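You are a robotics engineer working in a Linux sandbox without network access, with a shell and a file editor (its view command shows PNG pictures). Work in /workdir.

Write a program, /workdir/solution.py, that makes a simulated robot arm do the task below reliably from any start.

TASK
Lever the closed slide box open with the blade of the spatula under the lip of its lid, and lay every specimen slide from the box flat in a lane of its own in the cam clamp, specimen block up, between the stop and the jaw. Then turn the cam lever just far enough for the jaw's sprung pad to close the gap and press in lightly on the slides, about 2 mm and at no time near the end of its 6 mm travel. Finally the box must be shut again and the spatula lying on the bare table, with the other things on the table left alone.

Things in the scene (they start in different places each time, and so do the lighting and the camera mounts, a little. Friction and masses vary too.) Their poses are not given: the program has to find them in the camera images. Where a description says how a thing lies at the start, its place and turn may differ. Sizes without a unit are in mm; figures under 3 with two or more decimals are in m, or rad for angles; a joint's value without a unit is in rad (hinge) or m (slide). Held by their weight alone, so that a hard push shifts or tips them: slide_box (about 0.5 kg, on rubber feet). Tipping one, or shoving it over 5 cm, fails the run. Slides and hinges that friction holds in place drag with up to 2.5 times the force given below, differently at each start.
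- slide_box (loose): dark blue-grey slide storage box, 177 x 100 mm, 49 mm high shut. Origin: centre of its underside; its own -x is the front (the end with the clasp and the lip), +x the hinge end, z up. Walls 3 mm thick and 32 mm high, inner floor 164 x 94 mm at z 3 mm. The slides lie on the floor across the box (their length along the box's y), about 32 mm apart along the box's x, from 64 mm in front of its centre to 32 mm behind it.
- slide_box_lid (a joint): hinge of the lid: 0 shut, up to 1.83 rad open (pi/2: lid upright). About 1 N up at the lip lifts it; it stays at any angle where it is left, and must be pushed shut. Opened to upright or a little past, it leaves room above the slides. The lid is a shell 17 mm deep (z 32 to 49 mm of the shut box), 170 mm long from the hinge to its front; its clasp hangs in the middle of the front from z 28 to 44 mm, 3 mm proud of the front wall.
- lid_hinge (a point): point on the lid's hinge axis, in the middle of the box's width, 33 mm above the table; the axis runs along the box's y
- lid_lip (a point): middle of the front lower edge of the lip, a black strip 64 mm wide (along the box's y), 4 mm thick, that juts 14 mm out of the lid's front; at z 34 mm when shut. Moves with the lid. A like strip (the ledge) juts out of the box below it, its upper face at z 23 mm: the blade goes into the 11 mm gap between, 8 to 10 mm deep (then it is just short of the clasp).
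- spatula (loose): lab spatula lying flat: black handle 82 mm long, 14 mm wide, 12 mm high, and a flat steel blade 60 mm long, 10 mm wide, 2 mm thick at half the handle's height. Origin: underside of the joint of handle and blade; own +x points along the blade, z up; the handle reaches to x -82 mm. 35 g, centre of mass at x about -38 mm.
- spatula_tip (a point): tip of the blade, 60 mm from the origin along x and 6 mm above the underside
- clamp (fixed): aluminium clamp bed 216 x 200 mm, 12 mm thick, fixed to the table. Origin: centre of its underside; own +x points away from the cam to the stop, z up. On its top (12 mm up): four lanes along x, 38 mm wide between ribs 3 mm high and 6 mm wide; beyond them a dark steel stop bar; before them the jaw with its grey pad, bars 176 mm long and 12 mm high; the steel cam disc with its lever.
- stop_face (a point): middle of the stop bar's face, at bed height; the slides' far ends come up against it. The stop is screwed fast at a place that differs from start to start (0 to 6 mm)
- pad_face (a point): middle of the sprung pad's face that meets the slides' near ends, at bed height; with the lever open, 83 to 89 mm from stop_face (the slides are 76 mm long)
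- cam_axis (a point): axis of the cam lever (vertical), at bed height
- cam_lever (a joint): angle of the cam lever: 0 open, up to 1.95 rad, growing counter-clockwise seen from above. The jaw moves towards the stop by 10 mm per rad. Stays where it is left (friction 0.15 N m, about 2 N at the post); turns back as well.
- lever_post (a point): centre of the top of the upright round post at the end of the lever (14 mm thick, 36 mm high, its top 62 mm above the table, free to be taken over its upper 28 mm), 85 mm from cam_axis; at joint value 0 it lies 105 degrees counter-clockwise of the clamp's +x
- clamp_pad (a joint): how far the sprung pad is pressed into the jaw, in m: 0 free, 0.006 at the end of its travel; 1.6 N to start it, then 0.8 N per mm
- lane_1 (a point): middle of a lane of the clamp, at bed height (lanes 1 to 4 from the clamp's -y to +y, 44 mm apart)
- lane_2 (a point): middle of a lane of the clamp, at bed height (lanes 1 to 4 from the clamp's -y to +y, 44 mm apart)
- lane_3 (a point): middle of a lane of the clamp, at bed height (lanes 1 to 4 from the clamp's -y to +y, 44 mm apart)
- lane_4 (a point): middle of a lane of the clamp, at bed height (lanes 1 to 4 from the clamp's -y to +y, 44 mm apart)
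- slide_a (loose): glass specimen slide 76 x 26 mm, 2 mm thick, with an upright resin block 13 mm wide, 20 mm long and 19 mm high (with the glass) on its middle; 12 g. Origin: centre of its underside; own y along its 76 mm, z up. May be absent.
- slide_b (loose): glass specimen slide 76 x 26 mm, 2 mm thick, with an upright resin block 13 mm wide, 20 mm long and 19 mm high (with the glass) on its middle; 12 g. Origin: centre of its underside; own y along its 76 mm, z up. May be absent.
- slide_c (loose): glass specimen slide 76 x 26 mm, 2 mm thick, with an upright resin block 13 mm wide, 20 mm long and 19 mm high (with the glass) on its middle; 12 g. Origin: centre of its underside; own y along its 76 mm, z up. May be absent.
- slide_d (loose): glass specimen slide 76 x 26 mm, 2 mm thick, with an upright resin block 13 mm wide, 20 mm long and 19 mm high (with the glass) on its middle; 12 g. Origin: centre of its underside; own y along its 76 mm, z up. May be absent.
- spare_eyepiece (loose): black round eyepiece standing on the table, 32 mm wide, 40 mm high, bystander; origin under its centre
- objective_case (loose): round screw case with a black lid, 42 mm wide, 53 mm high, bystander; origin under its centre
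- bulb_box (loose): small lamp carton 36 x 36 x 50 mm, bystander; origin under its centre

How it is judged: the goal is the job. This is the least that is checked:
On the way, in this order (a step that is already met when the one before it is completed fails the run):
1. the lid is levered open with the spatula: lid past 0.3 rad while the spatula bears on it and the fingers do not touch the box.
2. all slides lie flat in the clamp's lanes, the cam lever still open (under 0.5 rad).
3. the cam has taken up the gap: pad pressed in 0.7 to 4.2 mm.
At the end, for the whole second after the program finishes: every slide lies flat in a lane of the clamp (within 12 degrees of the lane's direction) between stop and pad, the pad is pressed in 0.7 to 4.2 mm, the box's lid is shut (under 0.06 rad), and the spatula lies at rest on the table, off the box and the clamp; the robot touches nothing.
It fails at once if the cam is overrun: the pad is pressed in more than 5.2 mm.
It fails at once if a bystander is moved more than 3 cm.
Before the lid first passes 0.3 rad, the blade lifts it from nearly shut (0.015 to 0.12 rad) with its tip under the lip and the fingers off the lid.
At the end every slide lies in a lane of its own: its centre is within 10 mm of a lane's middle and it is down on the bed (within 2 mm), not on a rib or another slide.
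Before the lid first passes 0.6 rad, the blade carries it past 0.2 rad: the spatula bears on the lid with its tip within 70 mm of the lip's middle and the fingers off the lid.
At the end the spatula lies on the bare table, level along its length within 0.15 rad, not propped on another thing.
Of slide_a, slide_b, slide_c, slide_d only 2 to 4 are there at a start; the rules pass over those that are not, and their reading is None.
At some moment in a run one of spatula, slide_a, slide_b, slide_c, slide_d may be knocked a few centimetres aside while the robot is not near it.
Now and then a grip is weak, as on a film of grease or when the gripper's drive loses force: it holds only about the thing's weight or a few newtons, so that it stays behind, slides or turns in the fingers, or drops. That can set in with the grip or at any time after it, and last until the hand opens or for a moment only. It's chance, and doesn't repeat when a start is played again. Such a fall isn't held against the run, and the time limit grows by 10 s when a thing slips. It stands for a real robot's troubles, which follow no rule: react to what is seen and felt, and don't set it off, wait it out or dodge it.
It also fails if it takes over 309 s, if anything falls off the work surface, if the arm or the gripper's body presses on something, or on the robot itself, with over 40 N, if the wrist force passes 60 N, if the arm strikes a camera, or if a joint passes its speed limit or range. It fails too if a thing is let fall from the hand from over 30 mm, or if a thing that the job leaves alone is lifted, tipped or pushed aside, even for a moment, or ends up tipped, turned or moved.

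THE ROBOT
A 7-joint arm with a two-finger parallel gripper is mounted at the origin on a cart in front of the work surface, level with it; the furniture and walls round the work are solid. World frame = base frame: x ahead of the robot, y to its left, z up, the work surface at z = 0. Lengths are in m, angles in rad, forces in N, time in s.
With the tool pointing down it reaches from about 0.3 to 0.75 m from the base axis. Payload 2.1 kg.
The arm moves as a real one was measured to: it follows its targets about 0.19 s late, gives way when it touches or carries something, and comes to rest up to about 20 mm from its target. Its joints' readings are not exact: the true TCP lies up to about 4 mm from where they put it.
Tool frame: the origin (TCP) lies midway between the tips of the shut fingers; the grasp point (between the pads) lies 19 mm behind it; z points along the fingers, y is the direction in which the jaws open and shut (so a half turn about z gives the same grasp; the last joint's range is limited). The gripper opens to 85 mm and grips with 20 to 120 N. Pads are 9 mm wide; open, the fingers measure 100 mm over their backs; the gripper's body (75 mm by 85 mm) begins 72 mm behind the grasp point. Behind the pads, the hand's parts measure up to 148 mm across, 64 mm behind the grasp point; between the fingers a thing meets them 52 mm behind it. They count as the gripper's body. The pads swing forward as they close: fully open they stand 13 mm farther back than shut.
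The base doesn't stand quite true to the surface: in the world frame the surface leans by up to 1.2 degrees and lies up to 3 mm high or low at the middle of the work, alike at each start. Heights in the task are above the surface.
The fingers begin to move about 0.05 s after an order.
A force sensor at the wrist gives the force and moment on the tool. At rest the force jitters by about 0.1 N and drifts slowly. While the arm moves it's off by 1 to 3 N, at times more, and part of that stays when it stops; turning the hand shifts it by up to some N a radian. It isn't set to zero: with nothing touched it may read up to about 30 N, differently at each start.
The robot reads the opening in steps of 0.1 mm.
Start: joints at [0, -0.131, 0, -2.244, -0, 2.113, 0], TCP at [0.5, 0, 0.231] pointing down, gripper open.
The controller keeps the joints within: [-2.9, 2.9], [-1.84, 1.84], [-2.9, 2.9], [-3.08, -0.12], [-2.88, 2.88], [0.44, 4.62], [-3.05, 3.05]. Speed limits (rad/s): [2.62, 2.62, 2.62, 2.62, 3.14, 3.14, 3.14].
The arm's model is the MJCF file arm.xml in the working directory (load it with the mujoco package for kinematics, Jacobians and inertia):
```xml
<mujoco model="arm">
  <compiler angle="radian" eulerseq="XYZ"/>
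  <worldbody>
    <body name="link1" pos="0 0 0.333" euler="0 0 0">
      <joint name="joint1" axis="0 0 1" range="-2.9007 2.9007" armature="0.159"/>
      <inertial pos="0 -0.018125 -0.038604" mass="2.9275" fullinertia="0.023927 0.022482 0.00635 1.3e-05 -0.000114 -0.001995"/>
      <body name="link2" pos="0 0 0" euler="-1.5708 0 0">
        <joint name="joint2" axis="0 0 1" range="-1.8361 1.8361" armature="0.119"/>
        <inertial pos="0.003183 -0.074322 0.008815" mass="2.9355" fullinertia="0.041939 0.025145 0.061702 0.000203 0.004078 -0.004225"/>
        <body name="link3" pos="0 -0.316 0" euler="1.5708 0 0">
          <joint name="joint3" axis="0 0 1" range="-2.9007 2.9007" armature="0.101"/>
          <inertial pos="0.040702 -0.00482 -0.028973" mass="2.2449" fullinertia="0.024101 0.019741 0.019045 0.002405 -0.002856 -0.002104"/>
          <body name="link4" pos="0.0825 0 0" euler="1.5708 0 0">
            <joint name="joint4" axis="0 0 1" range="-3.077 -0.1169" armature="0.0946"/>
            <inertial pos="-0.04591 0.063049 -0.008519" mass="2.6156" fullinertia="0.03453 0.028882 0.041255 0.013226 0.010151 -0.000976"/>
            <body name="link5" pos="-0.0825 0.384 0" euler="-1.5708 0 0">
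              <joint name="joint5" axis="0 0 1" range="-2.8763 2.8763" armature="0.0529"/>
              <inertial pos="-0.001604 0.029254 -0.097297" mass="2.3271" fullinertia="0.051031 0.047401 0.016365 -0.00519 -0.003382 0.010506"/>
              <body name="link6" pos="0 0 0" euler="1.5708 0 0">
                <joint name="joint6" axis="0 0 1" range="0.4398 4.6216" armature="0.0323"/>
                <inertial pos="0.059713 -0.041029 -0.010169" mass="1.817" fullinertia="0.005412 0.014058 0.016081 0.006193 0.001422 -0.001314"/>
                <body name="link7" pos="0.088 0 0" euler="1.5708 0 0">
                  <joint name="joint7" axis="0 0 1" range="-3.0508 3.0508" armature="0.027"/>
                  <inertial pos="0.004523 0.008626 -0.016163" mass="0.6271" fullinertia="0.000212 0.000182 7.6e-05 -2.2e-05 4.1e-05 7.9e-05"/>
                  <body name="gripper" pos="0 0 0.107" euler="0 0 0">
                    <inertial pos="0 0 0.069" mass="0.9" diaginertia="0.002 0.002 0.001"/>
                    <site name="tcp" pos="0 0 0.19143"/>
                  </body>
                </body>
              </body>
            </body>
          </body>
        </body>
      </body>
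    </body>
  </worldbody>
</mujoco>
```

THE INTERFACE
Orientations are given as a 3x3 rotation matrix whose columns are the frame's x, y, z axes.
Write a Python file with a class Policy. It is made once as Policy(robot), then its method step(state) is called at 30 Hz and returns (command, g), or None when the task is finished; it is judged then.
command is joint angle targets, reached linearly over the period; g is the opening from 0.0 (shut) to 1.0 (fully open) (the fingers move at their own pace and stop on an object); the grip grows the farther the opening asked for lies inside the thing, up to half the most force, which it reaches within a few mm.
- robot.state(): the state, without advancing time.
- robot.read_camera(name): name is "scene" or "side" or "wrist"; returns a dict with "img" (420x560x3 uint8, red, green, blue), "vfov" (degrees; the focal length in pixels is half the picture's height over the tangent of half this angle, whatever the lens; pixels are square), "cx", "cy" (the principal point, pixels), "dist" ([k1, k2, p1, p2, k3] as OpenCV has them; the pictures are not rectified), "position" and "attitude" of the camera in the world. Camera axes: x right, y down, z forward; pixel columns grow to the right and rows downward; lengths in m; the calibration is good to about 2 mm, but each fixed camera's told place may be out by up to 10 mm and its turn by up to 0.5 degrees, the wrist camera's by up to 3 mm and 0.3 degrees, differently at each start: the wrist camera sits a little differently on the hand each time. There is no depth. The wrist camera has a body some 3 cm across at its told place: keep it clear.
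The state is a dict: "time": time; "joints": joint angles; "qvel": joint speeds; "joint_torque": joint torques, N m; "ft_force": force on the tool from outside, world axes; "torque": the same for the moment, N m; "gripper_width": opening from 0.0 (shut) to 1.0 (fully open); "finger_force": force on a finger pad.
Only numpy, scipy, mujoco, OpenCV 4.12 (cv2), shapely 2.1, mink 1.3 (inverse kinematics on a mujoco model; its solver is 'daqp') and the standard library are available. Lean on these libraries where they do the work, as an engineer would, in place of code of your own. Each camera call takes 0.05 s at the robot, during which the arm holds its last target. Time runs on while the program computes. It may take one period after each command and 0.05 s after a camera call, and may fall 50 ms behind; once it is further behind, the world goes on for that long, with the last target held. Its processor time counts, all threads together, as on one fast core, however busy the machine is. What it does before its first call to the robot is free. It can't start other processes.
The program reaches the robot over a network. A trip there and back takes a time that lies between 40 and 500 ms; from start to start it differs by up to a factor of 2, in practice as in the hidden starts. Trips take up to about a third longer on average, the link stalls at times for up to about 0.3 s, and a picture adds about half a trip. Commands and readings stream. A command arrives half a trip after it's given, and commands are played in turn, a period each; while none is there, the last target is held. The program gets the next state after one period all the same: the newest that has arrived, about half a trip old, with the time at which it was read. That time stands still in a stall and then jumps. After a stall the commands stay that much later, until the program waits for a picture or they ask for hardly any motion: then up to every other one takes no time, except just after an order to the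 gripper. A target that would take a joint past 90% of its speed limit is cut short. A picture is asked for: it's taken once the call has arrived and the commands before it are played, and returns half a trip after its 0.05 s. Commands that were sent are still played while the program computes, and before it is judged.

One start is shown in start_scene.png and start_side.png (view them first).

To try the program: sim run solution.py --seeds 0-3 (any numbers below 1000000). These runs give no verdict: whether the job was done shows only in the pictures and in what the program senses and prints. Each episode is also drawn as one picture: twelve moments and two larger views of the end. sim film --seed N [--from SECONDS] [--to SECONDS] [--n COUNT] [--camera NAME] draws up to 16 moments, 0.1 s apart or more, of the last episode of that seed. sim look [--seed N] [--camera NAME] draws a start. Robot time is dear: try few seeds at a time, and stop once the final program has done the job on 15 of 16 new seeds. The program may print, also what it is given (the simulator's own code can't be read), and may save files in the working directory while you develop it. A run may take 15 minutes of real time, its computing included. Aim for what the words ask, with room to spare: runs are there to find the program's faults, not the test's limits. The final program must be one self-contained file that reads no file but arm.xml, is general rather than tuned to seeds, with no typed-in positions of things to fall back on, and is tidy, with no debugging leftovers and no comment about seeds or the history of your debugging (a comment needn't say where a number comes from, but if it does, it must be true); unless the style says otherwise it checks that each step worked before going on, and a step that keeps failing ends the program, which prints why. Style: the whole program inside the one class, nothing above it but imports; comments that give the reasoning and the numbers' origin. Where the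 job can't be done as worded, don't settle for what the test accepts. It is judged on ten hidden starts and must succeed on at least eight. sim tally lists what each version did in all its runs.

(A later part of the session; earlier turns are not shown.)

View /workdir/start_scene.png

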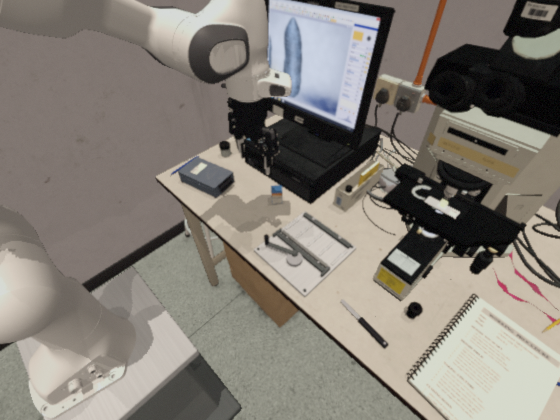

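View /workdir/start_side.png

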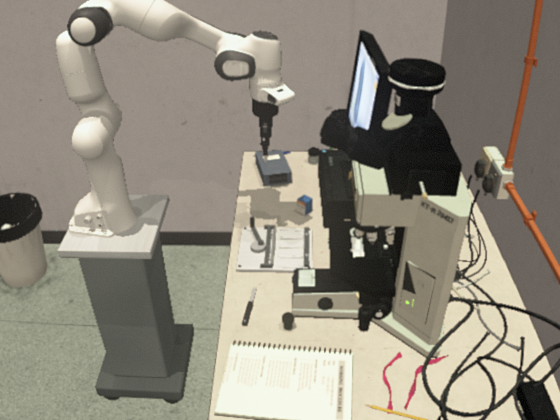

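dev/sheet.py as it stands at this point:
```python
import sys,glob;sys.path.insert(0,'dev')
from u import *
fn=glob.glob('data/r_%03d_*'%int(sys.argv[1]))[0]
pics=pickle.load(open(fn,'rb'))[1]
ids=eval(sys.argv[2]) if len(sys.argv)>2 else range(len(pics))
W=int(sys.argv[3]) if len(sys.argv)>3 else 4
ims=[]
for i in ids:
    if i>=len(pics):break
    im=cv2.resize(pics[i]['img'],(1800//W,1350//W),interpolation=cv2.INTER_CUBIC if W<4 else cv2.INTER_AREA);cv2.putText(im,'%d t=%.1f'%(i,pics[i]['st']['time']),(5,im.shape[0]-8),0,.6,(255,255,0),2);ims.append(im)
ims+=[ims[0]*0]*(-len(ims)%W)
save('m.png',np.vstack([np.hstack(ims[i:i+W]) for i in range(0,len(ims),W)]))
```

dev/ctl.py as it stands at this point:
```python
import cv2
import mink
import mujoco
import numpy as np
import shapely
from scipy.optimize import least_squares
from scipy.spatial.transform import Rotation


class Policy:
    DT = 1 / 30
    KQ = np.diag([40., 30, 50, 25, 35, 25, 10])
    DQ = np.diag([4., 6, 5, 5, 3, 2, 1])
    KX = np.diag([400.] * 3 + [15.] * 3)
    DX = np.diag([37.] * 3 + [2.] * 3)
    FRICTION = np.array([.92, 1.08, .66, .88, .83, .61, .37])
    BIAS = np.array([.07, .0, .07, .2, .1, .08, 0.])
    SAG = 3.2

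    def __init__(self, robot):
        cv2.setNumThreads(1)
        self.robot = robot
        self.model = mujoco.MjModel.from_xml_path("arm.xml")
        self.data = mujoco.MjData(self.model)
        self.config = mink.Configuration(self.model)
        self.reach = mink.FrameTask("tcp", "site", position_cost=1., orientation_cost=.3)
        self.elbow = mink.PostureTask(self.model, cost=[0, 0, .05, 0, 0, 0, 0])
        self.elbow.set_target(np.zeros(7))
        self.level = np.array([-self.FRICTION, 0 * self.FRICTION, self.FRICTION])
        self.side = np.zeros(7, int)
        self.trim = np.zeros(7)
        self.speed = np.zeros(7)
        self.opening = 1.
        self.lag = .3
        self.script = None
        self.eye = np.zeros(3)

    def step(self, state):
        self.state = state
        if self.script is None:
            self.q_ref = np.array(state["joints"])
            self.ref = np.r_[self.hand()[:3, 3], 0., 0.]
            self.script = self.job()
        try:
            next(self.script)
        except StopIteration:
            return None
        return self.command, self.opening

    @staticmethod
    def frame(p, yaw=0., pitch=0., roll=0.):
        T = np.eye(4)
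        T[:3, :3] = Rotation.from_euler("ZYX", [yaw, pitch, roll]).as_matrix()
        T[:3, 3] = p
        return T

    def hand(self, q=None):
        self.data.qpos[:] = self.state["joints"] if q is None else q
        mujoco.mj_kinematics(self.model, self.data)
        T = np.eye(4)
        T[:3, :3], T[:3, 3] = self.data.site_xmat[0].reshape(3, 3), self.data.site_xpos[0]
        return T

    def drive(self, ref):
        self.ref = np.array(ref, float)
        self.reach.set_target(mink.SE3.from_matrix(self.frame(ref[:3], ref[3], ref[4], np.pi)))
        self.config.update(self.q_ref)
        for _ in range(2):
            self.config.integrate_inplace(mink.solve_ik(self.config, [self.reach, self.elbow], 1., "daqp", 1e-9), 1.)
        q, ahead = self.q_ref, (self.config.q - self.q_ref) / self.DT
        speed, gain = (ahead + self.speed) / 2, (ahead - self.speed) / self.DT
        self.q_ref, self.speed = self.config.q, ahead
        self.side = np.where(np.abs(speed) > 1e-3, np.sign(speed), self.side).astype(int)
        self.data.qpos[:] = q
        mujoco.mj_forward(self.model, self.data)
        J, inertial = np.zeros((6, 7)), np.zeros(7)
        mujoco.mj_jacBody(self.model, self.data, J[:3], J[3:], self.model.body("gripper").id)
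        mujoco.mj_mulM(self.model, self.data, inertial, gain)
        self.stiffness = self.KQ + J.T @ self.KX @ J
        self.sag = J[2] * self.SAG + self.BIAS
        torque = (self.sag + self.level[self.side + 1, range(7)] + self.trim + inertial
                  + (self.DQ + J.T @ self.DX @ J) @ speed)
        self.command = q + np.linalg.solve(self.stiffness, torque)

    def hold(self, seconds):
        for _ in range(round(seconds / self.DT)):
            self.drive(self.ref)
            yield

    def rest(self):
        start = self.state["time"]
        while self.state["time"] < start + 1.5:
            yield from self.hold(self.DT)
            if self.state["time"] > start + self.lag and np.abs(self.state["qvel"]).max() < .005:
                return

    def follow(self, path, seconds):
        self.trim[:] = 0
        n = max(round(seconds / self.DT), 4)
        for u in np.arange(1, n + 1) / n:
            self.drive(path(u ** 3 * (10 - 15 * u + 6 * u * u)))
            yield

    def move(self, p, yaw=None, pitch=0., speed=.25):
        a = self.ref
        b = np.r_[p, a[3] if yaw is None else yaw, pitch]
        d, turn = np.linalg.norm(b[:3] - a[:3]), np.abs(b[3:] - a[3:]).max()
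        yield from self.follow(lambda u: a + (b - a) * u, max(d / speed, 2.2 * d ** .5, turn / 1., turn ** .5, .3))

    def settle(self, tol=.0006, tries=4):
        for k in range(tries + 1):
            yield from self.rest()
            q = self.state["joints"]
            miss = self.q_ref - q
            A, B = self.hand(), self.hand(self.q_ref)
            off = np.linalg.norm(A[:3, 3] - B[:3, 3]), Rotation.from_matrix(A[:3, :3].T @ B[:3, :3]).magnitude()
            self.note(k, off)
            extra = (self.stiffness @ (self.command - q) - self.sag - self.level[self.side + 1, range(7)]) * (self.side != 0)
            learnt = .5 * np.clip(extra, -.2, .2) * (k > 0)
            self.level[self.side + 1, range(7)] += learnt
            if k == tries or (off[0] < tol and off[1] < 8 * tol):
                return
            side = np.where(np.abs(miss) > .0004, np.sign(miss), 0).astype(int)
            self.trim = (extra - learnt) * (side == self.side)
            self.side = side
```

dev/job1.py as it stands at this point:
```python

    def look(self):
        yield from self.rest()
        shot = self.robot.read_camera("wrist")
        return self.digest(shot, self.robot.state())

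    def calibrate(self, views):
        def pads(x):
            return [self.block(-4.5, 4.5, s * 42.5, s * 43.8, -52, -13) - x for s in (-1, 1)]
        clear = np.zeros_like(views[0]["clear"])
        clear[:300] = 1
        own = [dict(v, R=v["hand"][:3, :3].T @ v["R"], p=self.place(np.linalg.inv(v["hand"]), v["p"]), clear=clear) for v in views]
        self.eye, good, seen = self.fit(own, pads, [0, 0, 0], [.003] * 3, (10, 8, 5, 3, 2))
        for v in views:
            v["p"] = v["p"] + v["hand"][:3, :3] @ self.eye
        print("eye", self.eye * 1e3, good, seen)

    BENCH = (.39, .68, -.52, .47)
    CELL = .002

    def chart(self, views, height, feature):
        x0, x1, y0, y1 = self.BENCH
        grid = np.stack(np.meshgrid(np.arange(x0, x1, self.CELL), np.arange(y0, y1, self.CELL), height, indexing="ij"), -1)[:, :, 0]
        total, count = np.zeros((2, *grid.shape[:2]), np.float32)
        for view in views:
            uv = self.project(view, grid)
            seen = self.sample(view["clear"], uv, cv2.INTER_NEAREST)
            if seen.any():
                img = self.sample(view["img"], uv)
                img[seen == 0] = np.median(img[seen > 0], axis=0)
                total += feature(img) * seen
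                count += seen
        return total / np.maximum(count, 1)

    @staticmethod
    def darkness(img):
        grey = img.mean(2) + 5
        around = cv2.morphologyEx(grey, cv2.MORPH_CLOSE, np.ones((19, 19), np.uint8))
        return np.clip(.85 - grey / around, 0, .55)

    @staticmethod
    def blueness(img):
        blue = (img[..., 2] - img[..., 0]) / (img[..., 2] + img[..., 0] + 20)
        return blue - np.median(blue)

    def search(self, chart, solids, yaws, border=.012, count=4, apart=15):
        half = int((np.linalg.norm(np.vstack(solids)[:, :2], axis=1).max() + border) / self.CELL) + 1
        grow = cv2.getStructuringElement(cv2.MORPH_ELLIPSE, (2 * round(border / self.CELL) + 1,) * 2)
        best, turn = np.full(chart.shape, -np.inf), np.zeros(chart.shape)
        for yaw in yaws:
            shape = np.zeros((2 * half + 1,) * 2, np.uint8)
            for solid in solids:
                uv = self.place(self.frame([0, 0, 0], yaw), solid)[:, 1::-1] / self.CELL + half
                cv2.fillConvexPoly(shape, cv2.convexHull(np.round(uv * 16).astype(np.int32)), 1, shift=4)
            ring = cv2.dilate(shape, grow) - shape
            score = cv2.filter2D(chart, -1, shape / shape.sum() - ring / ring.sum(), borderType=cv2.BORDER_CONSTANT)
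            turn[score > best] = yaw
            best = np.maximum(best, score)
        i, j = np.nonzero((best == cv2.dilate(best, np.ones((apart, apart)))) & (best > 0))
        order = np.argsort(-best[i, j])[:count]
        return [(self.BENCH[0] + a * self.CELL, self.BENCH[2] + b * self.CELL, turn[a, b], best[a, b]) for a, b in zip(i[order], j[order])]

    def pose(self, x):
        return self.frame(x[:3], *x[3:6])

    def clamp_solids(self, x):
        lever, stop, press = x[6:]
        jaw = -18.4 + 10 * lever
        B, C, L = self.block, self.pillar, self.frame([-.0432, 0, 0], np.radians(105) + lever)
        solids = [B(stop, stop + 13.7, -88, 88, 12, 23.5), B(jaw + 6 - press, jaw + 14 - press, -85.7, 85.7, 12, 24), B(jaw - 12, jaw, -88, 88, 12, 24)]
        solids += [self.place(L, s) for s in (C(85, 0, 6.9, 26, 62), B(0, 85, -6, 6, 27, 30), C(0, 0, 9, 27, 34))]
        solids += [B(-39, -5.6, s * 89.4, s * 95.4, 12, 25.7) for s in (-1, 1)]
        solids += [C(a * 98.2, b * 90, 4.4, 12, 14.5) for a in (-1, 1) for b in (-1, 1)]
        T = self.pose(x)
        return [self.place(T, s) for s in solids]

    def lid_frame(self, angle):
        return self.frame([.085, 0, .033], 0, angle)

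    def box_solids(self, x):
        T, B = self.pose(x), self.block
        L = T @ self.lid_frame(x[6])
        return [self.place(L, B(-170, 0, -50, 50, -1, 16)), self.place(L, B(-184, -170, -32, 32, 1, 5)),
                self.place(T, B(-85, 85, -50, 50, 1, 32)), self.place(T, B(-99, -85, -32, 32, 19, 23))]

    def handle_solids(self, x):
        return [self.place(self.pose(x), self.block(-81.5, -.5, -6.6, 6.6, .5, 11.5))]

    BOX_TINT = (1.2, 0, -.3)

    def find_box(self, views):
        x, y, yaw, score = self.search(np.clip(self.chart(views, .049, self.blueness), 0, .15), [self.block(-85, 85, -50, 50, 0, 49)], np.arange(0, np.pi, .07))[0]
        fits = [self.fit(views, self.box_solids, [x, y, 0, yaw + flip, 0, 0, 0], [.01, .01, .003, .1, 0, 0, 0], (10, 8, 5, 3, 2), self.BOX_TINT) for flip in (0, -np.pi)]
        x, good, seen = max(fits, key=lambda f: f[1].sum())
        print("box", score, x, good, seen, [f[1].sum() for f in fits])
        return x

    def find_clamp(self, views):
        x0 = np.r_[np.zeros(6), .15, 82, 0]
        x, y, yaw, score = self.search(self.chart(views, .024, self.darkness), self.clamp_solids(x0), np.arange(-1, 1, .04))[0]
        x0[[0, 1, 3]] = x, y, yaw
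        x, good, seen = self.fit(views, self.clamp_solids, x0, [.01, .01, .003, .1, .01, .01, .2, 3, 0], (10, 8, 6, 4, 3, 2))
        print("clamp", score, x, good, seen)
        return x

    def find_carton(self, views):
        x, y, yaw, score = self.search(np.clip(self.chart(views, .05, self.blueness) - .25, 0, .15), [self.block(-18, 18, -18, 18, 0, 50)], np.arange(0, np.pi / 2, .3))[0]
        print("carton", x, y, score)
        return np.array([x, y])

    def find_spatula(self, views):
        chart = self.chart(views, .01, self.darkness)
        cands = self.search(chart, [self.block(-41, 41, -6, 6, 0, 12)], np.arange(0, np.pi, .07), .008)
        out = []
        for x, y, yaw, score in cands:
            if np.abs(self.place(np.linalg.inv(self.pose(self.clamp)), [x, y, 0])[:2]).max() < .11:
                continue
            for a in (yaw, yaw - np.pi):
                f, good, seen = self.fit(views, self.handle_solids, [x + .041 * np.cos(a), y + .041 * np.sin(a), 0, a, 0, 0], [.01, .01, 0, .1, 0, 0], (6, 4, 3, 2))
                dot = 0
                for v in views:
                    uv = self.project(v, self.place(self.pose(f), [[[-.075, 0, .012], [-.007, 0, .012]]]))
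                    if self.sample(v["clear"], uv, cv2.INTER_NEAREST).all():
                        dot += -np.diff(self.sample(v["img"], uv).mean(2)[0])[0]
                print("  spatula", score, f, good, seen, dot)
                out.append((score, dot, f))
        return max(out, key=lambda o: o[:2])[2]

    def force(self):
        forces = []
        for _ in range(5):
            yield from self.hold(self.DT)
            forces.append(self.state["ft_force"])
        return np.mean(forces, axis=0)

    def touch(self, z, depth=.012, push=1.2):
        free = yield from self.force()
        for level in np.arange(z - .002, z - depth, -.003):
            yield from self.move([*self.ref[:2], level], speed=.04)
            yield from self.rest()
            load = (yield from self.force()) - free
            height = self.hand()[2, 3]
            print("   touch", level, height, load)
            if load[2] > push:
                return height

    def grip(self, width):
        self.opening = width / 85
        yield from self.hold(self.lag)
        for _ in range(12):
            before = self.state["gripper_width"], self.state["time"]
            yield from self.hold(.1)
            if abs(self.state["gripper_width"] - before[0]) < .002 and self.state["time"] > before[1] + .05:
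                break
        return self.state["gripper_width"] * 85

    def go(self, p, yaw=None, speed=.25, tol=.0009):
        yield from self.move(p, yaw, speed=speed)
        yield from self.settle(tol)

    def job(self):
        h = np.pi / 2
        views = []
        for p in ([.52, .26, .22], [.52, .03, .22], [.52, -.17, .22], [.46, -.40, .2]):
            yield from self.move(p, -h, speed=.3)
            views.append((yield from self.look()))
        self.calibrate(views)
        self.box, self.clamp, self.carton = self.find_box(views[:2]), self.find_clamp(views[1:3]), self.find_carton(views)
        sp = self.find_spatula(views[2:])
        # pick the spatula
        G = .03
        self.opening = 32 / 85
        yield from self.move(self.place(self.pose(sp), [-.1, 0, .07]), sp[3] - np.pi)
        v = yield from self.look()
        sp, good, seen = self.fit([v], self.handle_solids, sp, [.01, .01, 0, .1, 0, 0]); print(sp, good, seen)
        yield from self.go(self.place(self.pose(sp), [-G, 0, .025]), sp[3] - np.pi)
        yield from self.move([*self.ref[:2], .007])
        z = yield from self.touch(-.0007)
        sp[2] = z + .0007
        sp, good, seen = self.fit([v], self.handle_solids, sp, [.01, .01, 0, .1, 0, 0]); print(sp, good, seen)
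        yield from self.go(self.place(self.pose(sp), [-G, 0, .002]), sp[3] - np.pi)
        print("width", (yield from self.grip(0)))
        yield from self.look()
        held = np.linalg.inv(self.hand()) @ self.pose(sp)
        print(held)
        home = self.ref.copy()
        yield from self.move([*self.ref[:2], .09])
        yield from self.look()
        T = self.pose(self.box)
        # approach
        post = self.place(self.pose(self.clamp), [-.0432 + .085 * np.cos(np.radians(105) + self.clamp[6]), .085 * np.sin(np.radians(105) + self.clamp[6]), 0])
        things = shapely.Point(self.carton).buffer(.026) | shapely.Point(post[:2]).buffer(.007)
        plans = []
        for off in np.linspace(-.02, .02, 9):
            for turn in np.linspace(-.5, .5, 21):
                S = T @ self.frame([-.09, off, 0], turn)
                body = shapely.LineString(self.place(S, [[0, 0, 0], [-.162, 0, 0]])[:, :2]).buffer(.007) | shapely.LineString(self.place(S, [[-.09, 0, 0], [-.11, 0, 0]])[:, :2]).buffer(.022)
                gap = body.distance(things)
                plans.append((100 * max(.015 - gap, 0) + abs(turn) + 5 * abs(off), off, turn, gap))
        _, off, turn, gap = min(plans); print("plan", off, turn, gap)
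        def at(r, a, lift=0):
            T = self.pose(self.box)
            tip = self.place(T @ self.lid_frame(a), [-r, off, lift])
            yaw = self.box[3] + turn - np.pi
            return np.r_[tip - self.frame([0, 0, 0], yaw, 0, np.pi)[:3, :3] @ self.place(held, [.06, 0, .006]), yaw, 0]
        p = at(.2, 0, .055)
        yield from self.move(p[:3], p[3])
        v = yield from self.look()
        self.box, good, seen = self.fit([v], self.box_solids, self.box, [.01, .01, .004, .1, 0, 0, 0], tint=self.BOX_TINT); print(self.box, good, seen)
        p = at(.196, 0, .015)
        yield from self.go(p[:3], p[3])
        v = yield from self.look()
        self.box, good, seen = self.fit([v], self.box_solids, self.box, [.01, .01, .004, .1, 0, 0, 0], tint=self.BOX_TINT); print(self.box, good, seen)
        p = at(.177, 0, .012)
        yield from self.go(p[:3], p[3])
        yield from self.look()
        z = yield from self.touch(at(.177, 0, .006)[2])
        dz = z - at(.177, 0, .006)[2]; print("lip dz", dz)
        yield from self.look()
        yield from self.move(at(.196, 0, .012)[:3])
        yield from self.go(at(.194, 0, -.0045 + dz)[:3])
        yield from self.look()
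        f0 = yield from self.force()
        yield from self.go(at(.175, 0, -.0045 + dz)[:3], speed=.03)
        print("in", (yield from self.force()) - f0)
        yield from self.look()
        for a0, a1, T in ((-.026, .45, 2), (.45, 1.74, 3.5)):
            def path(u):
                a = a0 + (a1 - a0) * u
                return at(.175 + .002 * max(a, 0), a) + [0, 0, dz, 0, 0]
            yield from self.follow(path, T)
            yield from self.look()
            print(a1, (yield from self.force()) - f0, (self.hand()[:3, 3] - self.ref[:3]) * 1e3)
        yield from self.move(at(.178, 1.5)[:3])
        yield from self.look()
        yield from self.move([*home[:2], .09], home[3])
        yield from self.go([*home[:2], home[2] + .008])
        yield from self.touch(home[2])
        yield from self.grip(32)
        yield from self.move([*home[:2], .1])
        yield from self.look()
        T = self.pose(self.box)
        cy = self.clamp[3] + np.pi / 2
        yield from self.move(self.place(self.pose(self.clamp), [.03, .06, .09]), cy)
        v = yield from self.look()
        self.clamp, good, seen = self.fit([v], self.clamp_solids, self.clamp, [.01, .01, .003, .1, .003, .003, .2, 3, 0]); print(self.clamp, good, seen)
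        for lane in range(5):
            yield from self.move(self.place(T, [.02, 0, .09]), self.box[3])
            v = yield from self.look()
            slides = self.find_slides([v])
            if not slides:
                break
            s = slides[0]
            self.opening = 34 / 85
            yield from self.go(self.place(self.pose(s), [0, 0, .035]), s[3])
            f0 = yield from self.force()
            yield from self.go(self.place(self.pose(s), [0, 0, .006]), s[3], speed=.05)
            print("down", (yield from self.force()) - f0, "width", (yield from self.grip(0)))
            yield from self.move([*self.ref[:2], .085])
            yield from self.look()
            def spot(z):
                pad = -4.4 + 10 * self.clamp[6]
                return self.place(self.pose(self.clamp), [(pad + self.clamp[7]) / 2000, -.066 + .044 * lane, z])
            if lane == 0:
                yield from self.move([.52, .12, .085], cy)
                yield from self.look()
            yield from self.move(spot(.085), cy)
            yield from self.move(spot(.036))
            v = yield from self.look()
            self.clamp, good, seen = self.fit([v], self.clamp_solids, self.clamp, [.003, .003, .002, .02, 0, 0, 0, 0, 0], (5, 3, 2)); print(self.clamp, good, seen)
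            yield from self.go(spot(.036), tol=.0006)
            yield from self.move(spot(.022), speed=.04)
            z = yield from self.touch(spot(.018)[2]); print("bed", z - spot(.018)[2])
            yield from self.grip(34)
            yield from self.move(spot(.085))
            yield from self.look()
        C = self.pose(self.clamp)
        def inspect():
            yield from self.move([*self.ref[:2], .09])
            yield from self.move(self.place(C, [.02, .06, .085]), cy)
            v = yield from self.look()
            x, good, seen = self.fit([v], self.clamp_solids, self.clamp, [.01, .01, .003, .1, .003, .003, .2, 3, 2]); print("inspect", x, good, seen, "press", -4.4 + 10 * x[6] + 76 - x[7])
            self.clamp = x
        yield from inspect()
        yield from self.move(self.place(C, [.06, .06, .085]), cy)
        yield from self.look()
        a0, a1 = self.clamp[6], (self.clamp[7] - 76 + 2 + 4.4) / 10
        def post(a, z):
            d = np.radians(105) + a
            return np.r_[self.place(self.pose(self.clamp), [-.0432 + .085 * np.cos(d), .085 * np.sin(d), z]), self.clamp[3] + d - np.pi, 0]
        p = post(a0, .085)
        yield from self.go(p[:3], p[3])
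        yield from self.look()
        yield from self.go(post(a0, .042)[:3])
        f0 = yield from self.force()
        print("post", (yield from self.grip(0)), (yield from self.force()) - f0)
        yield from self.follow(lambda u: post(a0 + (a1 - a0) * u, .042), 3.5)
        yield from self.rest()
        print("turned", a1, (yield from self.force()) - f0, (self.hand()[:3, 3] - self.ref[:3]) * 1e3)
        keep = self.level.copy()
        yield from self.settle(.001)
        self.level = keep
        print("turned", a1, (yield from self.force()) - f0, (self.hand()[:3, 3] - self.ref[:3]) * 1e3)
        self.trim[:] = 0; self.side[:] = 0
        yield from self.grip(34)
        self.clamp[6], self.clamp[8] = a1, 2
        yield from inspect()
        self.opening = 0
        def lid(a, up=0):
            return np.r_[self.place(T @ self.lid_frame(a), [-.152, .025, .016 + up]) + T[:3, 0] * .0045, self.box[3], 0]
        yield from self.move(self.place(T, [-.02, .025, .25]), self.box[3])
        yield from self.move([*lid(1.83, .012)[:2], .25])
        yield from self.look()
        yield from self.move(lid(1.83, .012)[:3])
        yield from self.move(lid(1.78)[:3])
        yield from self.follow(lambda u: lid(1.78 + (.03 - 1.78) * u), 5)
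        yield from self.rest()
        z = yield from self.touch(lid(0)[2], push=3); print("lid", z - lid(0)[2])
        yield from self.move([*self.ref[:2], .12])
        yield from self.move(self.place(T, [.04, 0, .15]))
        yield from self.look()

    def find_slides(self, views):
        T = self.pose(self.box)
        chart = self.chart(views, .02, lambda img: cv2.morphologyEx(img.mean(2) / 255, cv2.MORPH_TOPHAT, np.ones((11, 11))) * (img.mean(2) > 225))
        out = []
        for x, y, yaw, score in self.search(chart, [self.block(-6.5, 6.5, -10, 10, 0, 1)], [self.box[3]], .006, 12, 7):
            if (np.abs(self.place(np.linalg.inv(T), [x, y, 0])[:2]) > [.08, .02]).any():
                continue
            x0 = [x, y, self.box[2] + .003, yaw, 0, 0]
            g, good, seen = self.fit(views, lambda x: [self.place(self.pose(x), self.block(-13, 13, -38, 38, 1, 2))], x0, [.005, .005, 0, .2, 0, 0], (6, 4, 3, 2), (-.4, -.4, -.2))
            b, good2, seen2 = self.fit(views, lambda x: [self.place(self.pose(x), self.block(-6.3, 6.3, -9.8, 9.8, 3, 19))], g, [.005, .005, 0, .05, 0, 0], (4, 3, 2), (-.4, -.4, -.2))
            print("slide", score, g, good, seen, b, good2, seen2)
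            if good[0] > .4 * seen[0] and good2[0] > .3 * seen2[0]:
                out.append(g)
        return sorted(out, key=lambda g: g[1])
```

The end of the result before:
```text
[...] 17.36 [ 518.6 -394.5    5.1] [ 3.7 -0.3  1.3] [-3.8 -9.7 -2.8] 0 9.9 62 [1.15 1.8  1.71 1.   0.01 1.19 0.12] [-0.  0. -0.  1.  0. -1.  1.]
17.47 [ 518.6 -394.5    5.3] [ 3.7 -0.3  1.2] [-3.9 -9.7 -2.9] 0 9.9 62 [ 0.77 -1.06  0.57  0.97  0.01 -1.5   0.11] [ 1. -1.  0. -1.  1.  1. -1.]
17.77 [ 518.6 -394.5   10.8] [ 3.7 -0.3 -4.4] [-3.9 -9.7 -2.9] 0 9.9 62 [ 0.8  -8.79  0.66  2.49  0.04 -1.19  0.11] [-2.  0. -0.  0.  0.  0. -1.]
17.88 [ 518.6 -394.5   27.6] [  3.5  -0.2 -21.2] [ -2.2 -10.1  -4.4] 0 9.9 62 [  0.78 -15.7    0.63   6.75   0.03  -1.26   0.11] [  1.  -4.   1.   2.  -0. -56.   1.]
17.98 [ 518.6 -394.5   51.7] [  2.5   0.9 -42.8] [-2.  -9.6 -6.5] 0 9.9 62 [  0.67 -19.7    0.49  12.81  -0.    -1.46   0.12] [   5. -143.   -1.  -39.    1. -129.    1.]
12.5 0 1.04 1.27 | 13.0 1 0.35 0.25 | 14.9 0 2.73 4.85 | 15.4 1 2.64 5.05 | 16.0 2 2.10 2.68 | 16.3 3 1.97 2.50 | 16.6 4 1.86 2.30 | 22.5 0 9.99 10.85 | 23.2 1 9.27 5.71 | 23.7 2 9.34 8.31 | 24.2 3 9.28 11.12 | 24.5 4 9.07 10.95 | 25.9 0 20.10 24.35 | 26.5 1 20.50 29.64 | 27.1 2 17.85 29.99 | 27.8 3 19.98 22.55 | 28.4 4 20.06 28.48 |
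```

```bash
cd /workdir; python - <<'E'
s=open('dev/ctl.py').read()
s=s.replace("ref[3], ref[4], np.pi)","ref[3], 0, np.pi + ref[4])")
open('dev/ctl.py','w').write(s)
s=open('dev/job1.py').read()
s=s.replace("""        yield from self.move(p, yaw, speed=speed)""","""        yield from self.move(p, yaw, self.ref[4] if yaw is None else roll, speed=speed)""").replace("tol=.0009):","tol=.0009, roll=0):")
s=s.replace("yield from self.move([*self.ref[:2], level], speed=.04)","yield from self.move([*self.ref[:2], level], None, self.ref[4], speed=.04)")
s=s.replace("""        yield from self.go(self.place(self.pose(sp), [-G, 0, .025]), sp[3] - np.pi)
        yield from self.move([*self.ref[:2], .007])
""","""        roll = np.clip((self.place(self.pose(sp), [-G, 0, 0])[0] - .495) * 6, 0, .35); print("roll", roll)
        yield from self.go(self.place(self.pose(sp), [-G, 0, .025]), sp[3] - np.pi, roll=roll)
        yield from self.move([*self.ref[:2], .008 + .02 * roll], None, roll)
""").replace("z = yield from self.touch(-.0007)\n        sp[2] = z + .0007","z = yield from self.touch(.001 + .021 * roll)\n        sp[2] = z + .0004 - .021 * roll").replace("self.opening = 32 / 85","self.opening = 27 / 85")
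s=s.replace("[-G, 0, .002]), sp[3] - np.pi)","[-G, 0, .002 + .014 * roll]), sp[3] - np.pi, roll=roll)")
s=s.replace("        print(held)\n","        print(held); held[1] = [0, 1, 0, 0]\n")
s=s.replace("yield from self.move([*self.ref[:2], .09])\n        yield from self.look()","yield from self.move([*self.ref[:2], .09], None, roll)\n        yield from self.look()")
s=s.replace("gap = body.distance(things)","gap = min(body.distance(things), .61 - self.place(S, [-.11, 0, 0])[0])")
s=s.replace("yield from self.move([*home[:2], .09], home[3])","yield from self.move([*home[:2], .09], home[3], roll)").replace("yield from self.grip(32)\n        yield from self.move([*home[:2], .1])","yield from self.grip(27)\n        yield from self.move([*home[:2], .1], None, roll)")
open('dev/job1.py','w').write(s)
E
cat dev/ctl.py dev/vis.py dev/job1.py > dev/pv.py; cat dev/pv.py dev/tail.py > dev/p3.py; sim run dev/p3.py --seeds 1 && python dev/sheet.py 2 'range(11,42)'
```

View /workdir/m.png

```text
seed 1: ran (97.96 s, 2.22 s of it while the program computed)
  peaks (forces smoothed over 0.04 s; joint_speed as a share of its limit): {'wrist_N': 11.32, 'joint_speed': 0.66}
  printed:
    eye [-1.4291 -1.8459  0.1728] [ 97. 120.] [100 120]
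    box 0.06717176735401154 [ 0.5647  0.3028 -0.      1.7155  0.      0.      0.    ] [134.  24.   2.   7.] [157  27  42  27] [np.float64(167.0), np.float64(130.0)]
    clamp 0.24387699365615845 [ 0.5354 -0.1024 -0.0001 -0.0695 -0.0067 -0.005   0.1942 83.6747  0.    ] [ 99. 114. 128.  33.  88.  25.  19.  35.   0.   8.   0.   6.] [140 171 169  37  93  27  20  39   0   8   0  10]
    carton 0.5920000000000001 0.118 0.07309390604496002
      spatula 0.47525671124458313 [ 0.5076 -0.3679  0.      1.8889  0.      0.    ] [51.] [56] 125.471344
      spatula 0.47525671124458313 [ 0.5333 -0.4458  0.     -1.2527  0.      0.    ] [51.] [56] -125.46355
      spatula 0.4124298095703125 [ 0.5964 -0.4558  0.      3.0383  0.      0.    ] [24.] [56] 2.2519531
      spatula 0.4124298095703125 [ 0.6779 -0.4641  0.     -0.1025  0.      0.    ] [25.] [56] -2.137043
      spatula 0.37547463178634644 [0.6792 0.0205 0.     1.5794 0.     0.    ] [24.] [61] 149.45183
      spatula 0.37547463178634644 [ 0.6799 -0.0614  0.     -1.563   0.      0.    ] [24.] [61] -149.70996
      spatula 0.37547463178634644 [0.679 0.021 0.    1.583 0.    0.   ] [23.] [59] 147.6071
      spatula 0.37547463178634644 [ 0.6799 -0.0609  0.     -1.5609  0.      0.    ] [23.] [59] -146.92642
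    [ 0.5089 -0.3663  0.      1.8907  0.      0.    ] [88.] [93]
    roll 0.13992752309825307
       touch 0.0019384779850633149 0.005253904919833352 [-2.6077  1.7639  5.1022]
    [ 0.5091 -0.366   0.0027  1.8891  0.      0.    ] [88.] [95]
    width 9.949180327868852
    [[-1.      0.0001  0.0014 -0.0307]
     [-0.0001  0.9901 -0.1401  0.001 ]
     [-0.0014 -0.1401 -0.9901  0.0046]
     [ 0.      0.      0.      1.    ]]
    plan 0.02 -0.5 0.017995932119386514
    [ 0.5631  0.3055 -0.001   1.7204  0.      0.      0.    ] [28.  8. 16. 36.] [29  9 16 36]
    [ 0.5628  0.3061 -0.0008  1.7224  0.      0.      0.    ] [28.  8. 14. 42.] [29 11 14 43]
       touch 0.03474699517705128 0.03558727142072682 [-0.3614 -0.2878  1.3722]
    lip dz -0.0011597237563244628
    in [-0.2158 -0.0617  0.4429]
    0.45 [ 0.1544 -0.3396 -1.0493] [-0.6363 -2.1247 -2.7773]
    1.74 [-0.1304 -0.9622  0.1993] [ 0.4399 -2.9707 -1.2847]
       touch 0.00467441225814558 0.007419267742298591 [-0.5457  0.1804  2.0525]
    [ 0.537  -0.0989  0.0007 -0.0661 -0.0062 -0.0067  0.1948 84.3569  0.    ] [167. 144. 154.  31.  58.  27.   8.   9.   7.   3.   3.   8.] [172 166 163  31  68  27   8   9  11   4   3   8]
    slide 0.26710283756256104 [0.5666 0.2931 0.0022 1.9103 0.     0.    ] [15.] [87] [0.5647 0.2941 0.0022 1.9239 0.     0.    ] [8.] [30]
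    slide 0.14424355328083038 [0.5619 0.3373 0.0022 1.7044 0.     0.    ] [82.] [82] [0.5615 0.3369 0.0022 1.6983 0.     0.    ] [18.] [30]
    down [-0.0734 -0.2262 -0.114 ] width 16.825819672131146
    [ 0.5364 -0.0983 -0.0002 -0.0626 -0.0062 -0.0067  0.1948 84.3569  0.    ] [32. 33. 33.  0.  0.  0. 36.  0. 11.  0. 12.  0.] [36 34 37  0  0  0 36  0 18  0 12  0]
       touch 0.0165442281370118 0.017362382697489076 [-0.3011  0.1245  0.6432]
       touch 0.0135442281370118 0.017191380065712136 [-0.5875  0.2236  1.9626]
    bed -0.0013528480712996609
    slide 0.26210731267929077 [0.5659 0.2922 0.0022 1.9012 0.     0.    ] [18.] [86] [0.5641 0.2943 0.0022 1.9213 0.     0.    ] [8.] [30]
    inspect [ 0.537  -0.0988  0.0004 -0.0666 -0.0072 -0.0074  0.196  84.5602 -0.1279] [166. 121. 149.  31.  61.  27.   0.   6.   4.   5.   1.   4.] [173 164 167  31  70  27   0   7   8   5   1   5] press -11.00001655950804
    post 10.827049180327867 [ 0.4341  0.0038 -1.1617]
    turned 1.4960180285497253 [2.956  1.8271 0.5076] [0.2955 1.7495 0.1256]
    turned 1.4960180285497253 [ 4.4582  2.8776 -0.384 ] [0.3254 0.9518 0.1155]
    inspect [ 0.5371 -0.0984  0.0003 -0.0659 -0.0082 -0.0059  1.4941 84.5568  2.5821] [168. 107. 134.  40.  64.  26.   0.  13.   0.  18.   0.   9.] [175 169 165  43  81  27   0  13   0  18   0  10] press 1.9844567584044341
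       touch 0.04618331723384119 0.05131413220572795 [-1.3449 -0.4354  3.2161]
    lid 0.0031308149718867542
    saved data/r_002_1.4970.pkl
seed 1 drawn, picture: /workdir/pics/film_6_1.png
1 run
```

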